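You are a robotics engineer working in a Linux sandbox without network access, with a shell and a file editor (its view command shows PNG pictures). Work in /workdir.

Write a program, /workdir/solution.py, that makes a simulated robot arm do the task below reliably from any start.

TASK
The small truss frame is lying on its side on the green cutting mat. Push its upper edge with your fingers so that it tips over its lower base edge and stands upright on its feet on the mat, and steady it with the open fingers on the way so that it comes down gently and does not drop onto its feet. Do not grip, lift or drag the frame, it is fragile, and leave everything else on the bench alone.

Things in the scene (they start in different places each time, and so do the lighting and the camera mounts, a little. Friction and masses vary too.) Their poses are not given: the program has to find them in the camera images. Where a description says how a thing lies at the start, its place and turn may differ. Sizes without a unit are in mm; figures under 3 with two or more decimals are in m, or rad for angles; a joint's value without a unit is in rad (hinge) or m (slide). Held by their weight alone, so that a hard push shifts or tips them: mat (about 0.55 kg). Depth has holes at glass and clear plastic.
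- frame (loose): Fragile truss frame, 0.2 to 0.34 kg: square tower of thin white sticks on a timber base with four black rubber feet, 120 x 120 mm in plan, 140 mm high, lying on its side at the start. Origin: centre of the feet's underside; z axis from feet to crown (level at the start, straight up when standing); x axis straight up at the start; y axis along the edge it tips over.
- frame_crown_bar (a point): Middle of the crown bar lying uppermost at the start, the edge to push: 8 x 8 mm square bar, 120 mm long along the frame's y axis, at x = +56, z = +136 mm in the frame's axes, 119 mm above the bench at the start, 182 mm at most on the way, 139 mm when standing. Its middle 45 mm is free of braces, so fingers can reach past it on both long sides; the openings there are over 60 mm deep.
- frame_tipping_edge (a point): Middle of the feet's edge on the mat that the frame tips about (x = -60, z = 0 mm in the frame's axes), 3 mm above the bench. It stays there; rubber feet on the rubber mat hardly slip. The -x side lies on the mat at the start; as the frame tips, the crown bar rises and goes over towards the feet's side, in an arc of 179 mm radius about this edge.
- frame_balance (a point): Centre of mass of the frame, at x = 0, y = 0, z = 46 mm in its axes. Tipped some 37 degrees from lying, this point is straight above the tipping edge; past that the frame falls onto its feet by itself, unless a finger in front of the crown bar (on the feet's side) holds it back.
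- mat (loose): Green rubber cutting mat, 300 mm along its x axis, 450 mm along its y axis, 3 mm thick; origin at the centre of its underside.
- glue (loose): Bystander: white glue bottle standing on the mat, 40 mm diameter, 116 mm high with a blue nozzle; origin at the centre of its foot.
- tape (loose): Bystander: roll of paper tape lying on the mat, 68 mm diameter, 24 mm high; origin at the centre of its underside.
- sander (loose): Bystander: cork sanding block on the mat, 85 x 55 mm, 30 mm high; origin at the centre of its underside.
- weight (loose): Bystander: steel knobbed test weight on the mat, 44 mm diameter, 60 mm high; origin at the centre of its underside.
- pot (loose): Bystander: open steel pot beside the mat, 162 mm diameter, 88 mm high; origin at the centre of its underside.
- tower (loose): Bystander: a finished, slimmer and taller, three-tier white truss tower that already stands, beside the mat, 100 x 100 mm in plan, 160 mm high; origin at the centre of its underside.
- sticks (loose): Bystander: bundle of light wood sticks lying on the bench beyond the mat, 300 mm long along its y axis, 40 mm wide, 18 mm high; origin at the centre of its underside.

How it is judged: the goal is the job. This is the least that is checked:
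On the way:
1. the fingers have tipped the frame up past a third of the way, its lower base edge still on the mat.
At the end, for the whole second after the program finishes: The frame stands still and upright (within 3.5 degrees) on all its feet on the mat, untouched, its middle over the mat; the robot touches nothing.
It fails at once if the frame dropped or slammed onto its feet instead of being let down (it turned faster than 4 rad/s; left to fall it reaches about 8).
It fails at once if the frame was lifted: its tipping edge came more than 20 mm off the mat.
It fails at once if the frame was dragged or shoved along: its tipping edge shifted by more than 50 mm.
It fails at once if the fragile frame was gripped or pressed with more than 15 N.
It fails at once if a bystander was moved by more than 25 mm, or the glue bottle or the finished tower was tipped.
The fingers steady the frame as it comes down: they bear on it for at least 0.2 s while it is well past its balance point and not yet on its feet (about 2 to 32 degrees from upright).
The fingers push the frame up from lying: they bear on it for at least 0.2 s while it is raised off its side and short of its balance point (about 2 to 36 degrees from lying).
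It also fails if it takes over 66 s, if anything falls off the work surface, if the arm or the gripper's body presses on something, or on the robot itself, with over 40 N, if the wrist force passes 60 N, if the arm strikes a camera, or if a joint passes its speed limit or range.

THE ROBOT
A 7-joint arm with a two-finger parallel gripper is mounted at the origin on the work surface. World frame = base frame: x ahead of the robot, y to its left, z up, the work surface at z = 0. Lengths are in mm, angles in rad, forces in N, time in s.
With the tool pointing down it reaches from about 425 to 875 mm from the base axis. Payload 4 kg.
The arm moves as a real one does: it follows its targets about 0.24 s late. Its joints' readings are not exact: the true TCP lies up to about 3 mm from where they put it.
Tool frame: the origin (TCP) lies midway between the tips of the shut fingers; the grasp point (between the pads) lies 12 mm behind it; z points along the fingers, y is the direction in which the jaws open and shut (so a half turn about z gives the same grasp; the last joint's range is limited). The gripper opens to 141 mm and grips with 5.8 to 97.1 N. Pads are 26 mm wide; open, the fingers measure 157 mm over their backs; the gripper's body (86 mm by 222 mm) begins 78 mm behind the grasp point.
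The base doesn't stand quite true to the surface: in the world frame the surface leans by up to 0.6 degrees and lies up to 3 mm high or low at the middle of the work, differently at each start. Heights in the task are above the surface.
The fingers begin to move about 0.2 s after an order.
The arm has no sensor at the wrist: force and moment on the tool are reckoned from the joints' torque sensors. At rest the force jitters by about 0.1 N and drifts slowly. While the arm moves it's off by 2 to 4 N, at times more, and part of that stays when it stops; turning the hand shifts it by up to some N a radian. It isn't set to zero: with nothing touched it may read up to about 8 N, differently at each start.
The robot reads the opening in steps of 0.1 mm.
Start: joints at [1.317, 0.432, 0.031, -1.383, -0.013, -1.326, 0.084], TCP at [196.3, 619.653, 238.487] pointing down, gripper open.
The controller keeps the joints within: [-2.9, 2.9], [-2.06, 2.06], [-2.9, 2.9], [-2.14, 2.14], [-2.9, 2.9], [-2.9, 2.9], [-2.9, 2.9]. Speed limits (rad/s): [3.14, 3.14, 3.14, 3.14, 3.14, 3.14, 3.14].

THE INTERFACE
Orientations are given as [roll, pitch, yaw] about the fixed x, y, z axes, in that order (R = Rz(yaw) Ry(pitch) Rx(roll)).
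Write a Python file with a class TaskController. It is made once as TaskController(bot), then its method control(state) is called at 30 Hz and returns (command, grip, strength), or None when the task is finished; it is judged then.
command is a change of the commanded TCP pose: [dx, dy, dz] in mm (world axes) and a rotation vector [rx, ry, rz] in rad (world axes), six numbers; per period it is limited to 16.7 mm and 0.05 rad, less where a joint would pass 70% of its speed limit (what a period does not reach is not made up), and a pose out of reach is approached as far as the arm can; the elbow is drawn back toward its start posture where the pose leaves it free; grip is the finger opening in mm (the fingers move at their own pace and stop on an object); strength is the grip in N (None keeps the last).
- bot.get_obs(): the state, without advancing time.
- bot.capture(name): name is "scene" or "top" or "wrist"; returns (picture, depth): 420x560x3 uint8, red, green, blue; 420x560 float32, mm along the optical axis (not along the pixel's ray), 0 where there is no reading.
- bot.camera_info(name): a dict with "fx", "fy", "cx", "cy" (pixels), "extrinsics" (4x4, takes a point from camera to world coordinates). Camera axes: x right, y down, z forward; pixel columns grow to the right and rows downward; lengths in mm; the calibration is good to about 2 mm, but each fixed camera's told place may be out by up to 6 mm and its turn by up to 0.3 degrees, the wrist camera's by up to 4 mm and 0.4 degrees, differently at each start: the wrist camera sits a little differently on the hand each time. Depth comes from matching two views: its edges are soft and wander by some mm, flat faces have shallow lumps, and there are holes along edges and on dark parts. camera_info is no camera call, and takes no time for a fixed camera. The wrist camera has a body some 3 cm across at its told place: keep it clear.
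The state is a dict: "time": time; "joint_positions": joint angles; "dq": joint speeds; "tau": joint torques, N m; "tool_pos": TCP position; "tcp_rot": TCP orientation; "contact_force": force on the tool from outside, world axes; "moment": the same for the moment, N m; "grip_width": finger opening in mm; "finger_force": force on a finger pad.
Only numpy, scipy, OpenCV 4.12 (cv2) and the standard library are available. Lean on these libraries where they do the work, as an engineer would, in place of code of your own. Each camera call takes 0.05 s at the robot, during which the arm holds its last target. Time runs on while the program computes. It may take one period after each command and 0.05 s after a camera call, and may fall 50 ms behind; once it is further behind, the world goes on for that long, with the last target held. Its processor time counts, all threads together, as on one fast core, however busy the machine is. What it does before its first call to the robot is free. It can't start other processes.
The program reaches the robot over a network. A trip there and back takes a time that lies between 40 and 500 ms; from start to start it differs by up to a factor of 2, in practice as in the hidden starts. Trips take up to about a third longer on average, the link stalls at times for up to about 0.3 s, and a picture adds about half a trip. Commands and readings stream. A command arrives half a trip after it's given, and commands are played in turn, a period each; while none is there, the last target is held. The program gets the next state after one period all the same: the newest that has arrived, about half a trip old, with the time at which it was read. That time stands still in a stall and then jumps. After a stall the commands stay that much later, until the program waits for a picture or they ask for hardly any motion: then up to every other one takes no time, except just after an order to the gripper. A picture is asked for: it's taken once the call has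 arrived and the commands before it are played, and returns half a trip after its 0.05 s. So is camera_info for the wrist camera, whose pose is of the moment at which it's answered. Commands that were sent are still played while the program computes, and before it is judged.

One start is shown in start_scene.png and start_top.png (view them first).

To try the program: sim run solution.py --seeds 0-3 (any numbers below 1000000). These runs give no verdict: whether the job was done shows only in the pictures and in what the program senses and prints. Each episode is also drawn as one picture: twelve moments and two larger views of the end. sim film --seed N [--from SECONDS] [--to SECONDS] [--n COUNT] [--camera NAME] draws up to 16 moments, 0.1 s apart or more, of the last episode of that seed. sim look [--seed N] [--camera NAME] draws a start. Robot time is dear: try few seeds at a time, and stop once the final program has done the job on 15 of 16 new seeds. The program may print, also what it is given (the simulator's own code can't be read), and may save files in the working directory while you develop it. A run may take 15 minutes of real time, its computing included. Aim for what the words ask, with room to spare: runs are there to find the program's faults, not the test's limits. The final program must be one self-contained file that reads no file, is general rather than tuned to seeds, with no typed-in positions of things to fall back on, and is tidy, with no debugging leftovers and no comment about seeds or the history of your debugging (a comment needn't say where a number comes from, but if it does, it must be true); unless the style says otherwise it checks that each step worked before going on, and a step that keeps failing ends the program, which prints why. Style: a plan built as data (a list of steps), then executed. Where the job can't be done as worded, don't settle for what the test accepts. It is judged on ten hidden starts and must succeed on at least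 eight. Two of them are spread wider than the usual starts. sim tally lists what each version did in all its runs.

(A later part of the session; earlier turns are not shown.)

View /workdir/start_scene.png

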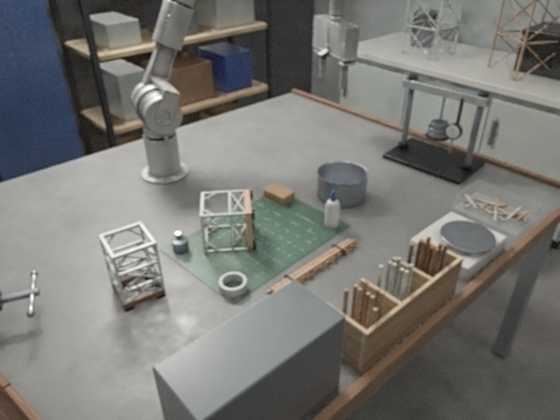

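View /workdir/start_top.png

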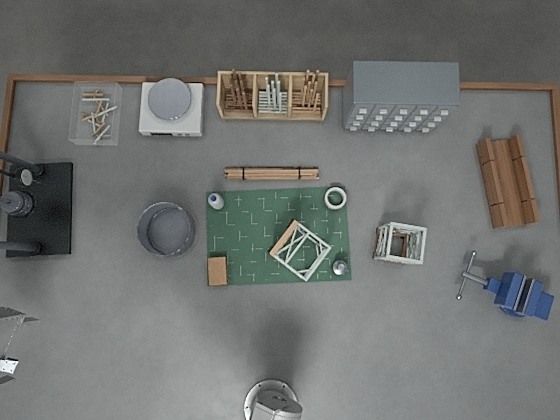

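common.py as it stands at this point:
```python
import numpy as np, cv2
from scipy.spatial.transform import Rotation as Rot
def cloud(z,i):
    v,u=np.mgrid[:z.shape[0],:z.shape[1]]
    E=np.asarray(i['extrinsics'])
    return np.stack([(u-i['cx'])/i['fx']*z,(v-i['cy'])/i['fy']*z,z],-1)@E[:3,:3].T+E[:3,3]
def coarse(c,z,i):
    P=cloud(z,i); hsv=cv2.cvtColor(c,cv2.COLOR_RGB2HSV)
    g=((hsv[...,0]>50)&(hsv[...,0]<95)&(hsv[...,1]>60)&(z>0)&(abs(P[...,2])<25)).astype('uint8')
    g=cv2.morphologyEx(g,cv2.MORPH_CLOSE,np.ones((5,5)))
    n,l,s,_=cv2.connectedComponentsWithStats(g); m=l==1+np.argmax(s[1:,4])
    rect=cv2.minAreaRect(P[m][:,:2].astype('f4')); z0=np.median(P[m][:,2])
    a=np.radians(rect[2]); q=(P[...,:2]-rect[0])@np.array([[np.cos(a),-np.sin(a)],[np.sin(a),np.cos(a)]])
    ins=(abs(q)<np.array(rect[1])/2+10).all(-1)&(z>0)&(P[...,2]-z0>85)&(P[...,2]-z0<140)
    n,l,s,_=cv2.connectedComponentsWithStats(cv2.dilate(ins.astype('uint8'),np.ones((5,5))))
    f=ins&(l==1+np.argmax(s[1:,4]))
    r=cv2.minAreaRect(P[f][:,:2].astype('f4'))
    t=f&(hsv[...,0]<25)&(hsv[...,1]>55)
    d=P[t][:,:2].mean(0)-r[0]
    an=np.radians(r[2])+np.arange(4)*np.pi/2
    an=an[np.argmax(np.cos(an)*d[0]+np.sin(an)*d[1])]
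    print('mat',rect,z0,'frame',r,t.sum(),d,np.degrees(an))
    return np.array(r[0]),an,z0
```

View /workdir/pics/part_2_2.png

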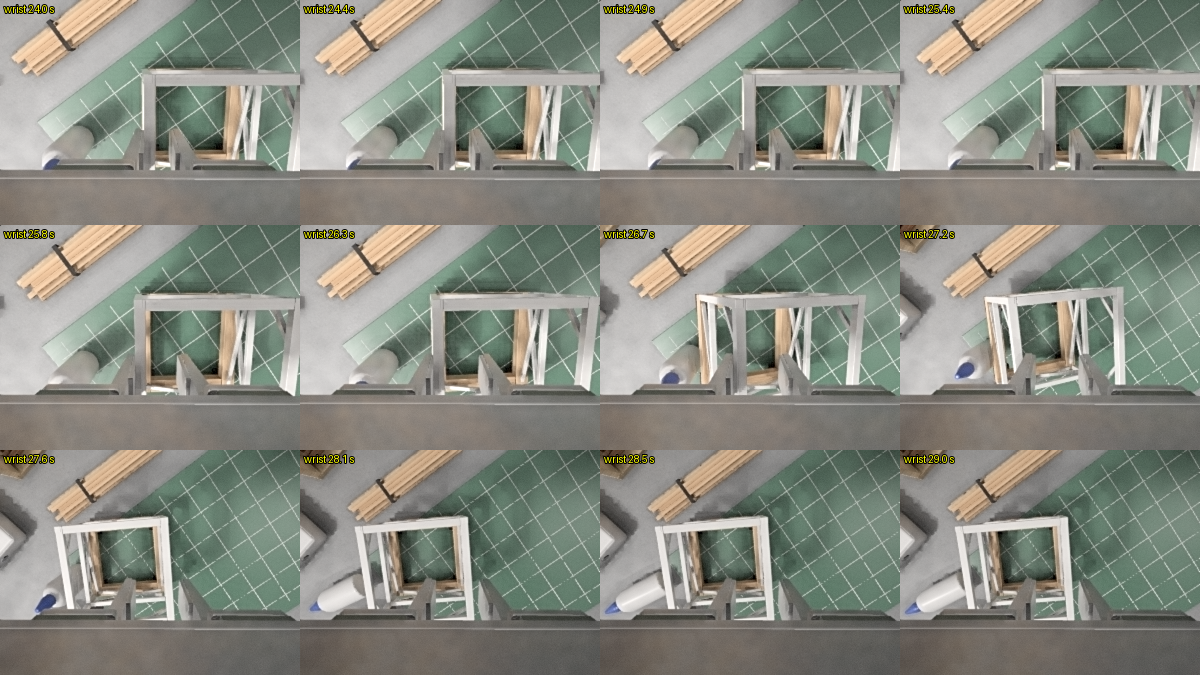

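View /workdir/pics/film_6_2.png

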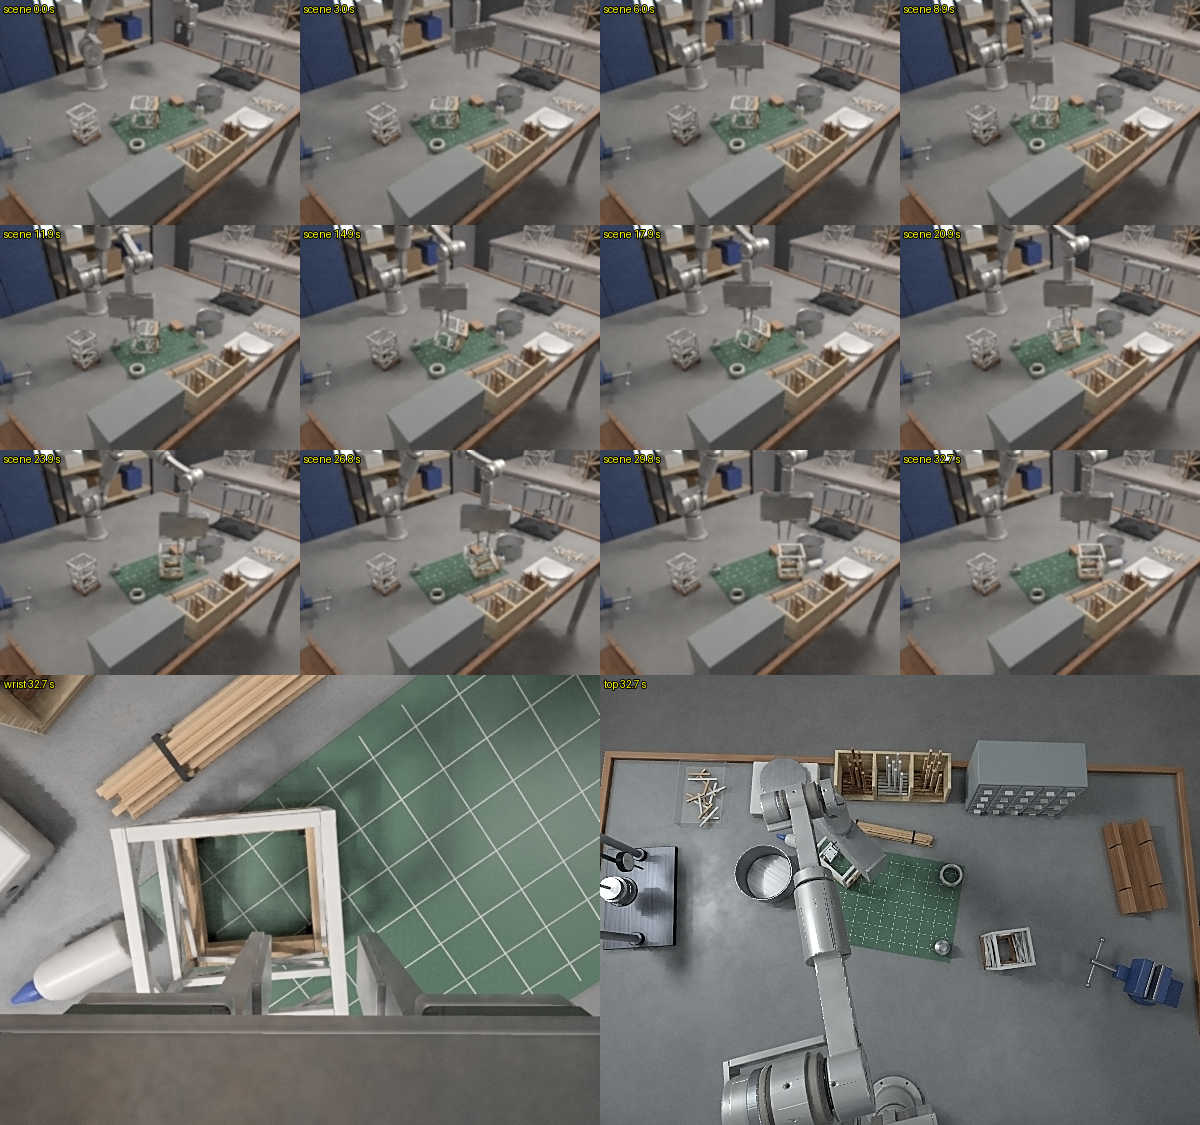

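```bash
cd /workdir; cat > an.py <<'E'
from common import *
import pickle,glob
np.set_printoptions(precision=2,suppress=True,linewidth=170)
ims=[]
for k,f in enumerate(sorted(glob.glob('data/[pq]*'))):
 d=pickle.load(open(f,'rb'))
 for n in (['wrist'] if 'wrist' in d else ['w0','w1','w2']):
  (c,z),i=d[n][:2]; st=d.get('st') or d[n][2]; R=Rot.from_euler('xyz',st['tcp_rot']).as_matrix()
  T=(cloud(z,i)-st['tool_pos'])@R
  print(f,n)
  if n in('wrist','w1'):
   for r in range(290,420,8):
    q=T[r,230:330][z[r,230:330]>0]
    if len(q): print('   ',r,np.median(q,0)[[0,2]],end='')
   print()
  if n=='w1':
   im=np.zeros((900,500,3),'uint8'); m=(z>0)&(T[...,2]<15)&(abs(T[...,1])<30)
   for p in T[m]:
    a,b=int((p[2]+160)*5),int((p[0]+30)*5)
    if 0<=a<900 and 0<=b<500: im[a,b]=255
   im[800,::3]=(0,0,255); im[::3,215]=(0,0,255); ims.append(im)
cv2.imwrite('v.png',np.hstack(ims))
E
python3 an.py
```

View /workdir/v.png

```text
data/p0_83142.pkl wrist
    290 [-108.4   232.59]    298 [-116.59  232.42]    306 [-124.98  232.57]    314 [ 13.62 -84.1 ]    322 [  25.12 -112.45]    330 [  25.05 -115.63]    338 [  25.   -118.63]    346 [  25.01 -121.55]    354 [  24.95 -124.14]    362 [  25.03 -126.82]    370 [  25.02 -129.2 ]    378 [  24.97 -131.36]    386 [  25.02 -133.56]    394 [  25.   -135.53]    402 [  24.9  -137.27]    410 [  24.94 -139.12]    418 [  25.   -140.91]
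data/p1_83344.pkl wrist
    290 [-107.64  230.67]    298 [-115.79  230.54]    306 [-124.21  230.85]    314 [-130.87  227.12]    322 [  24.28 -110.74]    330 [  24.38 -114.33]    338 [  24.4  -117.52]    346 [  24.31 -120.29]    354 [  24.36 -123.13]    362 [  24.37 -125.72]    370 [  24.32 -128.06]    378 [  24.34 -130.39]    386 [  24.3  -132.47]    394 [  24.38 -134.62]    402 [  24.42 -136.6 ]    410 [  24.35 -138.31]    418 [  24.27 -139.94]
data/q392937.pkl w0
data/q392937.pkl w1
    290 [-83.57 171.38]    298 [-90.93 172.02]    306 [-30.37  19.77]    314 [  26.7  -112.29]    322 [  26.72 -115.76]    330 [  26.79 -119.09]    338 [  26.78 -122.04]    346 [  26.69 -124.64]    354 [  26.75 -127.34]    362 [  26.72 -129.73]    370 [  26.7  -131.97]    378 [  26.72 -134.15]    386 [  26.77 -136.27]    394 [  26.74 -138.12]    402 [  26.82 -140.06]    410 [  26.86 -141.81]    418 [  26.7  -143.22]
data/q392937.pkl w2
data/q393121.pkl w0
data/q393121.pkl w1
    290 [-83.07 170.15]    298 [-90.27 170.49]    306 [-97.48 170.65]    314 [-103.48  168.07]    322 [  23.42 -108.95]    330 [  23.42 -112.39]    338 [  23.36 -115.51]    346 [  23.42 -118.63]    354 [  23.38 -121.37]    362 [  23.48 -124.19]    370 [  23.46 -126.63]    378 [  23.47 -128.98]    386 [  23.53 -131.27]    394 [  23.51 -133.29]    402 [  23.36 -135.04]    410 [  23.43 -136.99]    418 [  23.43 -138.76]
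data/q393121.pkl w2
```

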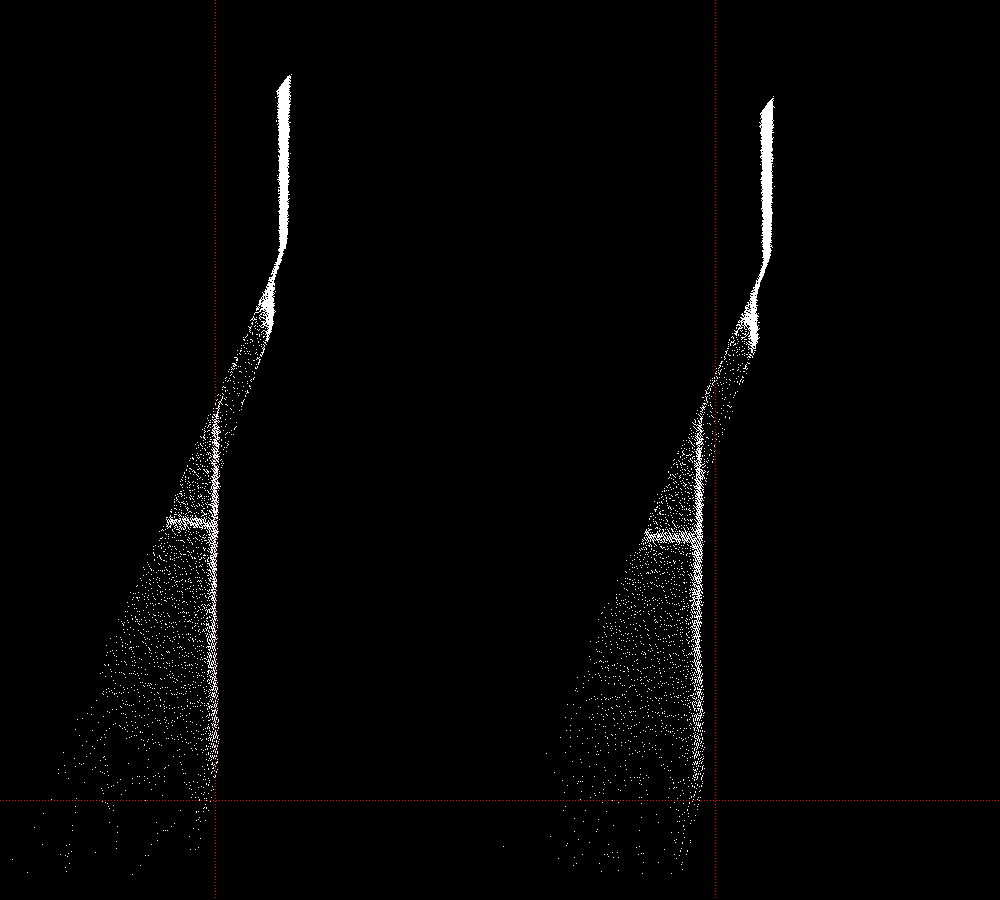

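```bash
cd /workdir; cat > an.py <<'E'
from common import *
import pickle,glob
np.set_printoptions(precision=2,suppress=True,linewidth=170)
for k,f in enumerate(sorted(glob.glob('data/q*'))):
 d=pickle.load(open(f,'rb'))
 for n in ['w1','w2','w3']:
  (c,z),i,st=d[n]; R=Rot.from_euler('xyz',st['tcp_rot']).as_matrix(); g=st['grip_width']
  T=((cloud(z,i)-st['tool_pos'])@R)[z>0]; x,y,zz=T.T
  fi=(zz>-45)&(zz<-15)&(abs(x)<25)&(abs(abs(y)-g/2-4)<12); ex=np.percentile(x[fi],75)-13
  ey=(np.percentile(y[fi&(y>0)],10)+np.percentile(y[fi&(y<0)],90))/2
  m=(abs(zz+55)<9)&(abs(x-ex-7)<3)&(abs(abs(y-ey)-g/2-1.5)<1.5)
  print(f,n,round(ex,2),round(ey,2),m.sum(),np.percentile(zz[m],[25,50,75]))
  E=i['extrinsics']; o=(E[:3,3]-st['tool_pos'])@R
  row=[233.2,238.3][k]; r=R.T@E[:3,:3]@[0,(row-i['cy'])/i['fy'],1]; print('   tip z',o[2]+r[2]*(13+ex-o[0])/r[0])
for f in sorted(glob.glob('data/log*')):
  L=np.load(f); m=(L[:,0]>3.6)&(L[:,0]<5.4); print(np.c_[L[m][::3,:4],L[m][::3,8:12]])
E
python3 an.py
```

```text
data/q392937.pkl w1 -0.15 -0.13 436 [-57.22 -55.87 -55.34]
   tip z -2.7337574806297766
data/q392937.pkl w2 -0.17 -0.19 403 [-56.66 -55.76 -55.31]
   tip z -2.648908296920581
data/q392937.pkl w3 -0.12 -0.12 411 [-56.8  -55.85 -55.22]
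   tip z -2.8552407277261125
data/q393121.pkl w1 -3.3 0.47 405 [-54.14 -52.89 -52.3 ]
   tip z 0.409094421135336
data/q393121.pkl w2 -3.25 0.62 460 [-55.01 -52.99 -52.3 ]
   tip z 0.24000768999366073
data/q393121.pkl w3 -3.16 0.3 402 [-54.35 -52.87 -52.25]
   tip z -0.07057043882332437
[[  3.62 527.03  64.24 243.46  35.96 522.48  27.59 243.41]
 [  3.73 525.76  52.   243.43  35.96 521.87  23.56 243.45]
 [  3.83 524.57  40.78 243.59  35.96 521.66  22.21 243.46]
 [  3.92 523.47  31.26 243.86  35.96 521.66  22.21 243.46]
 [  4.01 522.82  26.86 243.83  35.96 521.66  22.21 243.46]
 [  4.12 522.33  23.72 243.74  35.96 521.66  22.21 243.46]
 [  4.33 522.    21.73 243.66  35.96 521.66  22.21 243.46]
 [  4.43 521.95  21.44 243.66  35.96 521.66  22.21 243.46]
 [  4.53 521.94  21.37 243.66  35.96 521.89  21.27 243.52]
 [  5.22 521.87  21.33 243.68  35.96 521.24  19.82 241.44]
 [  5.31 521.88  21.06 243.65  35.96 519.83  16.69 236.96]]
[[   3.62  548.08 -146.43  247.17   35.96  534.81 -174.71  243.26]
 [   3.73  542.55 -160.24  247.32   35.96  534.48 -175.47  243.27]
 [   3.82  539.6  -167.22  247.28   35.96  534.48 -175.47  243.27]
 [   3.93  537.26 -172.48  247.06   35.96  534.48 -175.47  243.27]
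 [   4.03  536.37 -174.44  246.94   35.96  534.48 -175.47  243.27]
 [   4.22  535.8  -175.67  246.84   35.96  534.48 -175.47  243.27]
 [   4.3   535.68 -175.95  246.85   35.96  534.48 -175.47  243.27]
 [   4.42  535.58 -176.22  246.84   35.96  534.48 -175.47  243.27]
 [   4.52  535.52 -176.38  246.84   35.96  534.48 -175.47  243.27]
 [   4.62  535.47 -176.49  246.84   35.96  535.47 -176.58  246.69]
 [   5.13  535.4  -176.7   246.86   35.96  535.46 -177.99  244.47]
 [   5.23  535.44 -176.67  246.81   35.96  535.44 -181.02  239.71]
 [   5.32  535.64 -176.53  246.32   35.96  535.4  -185.52  232.64]]
```

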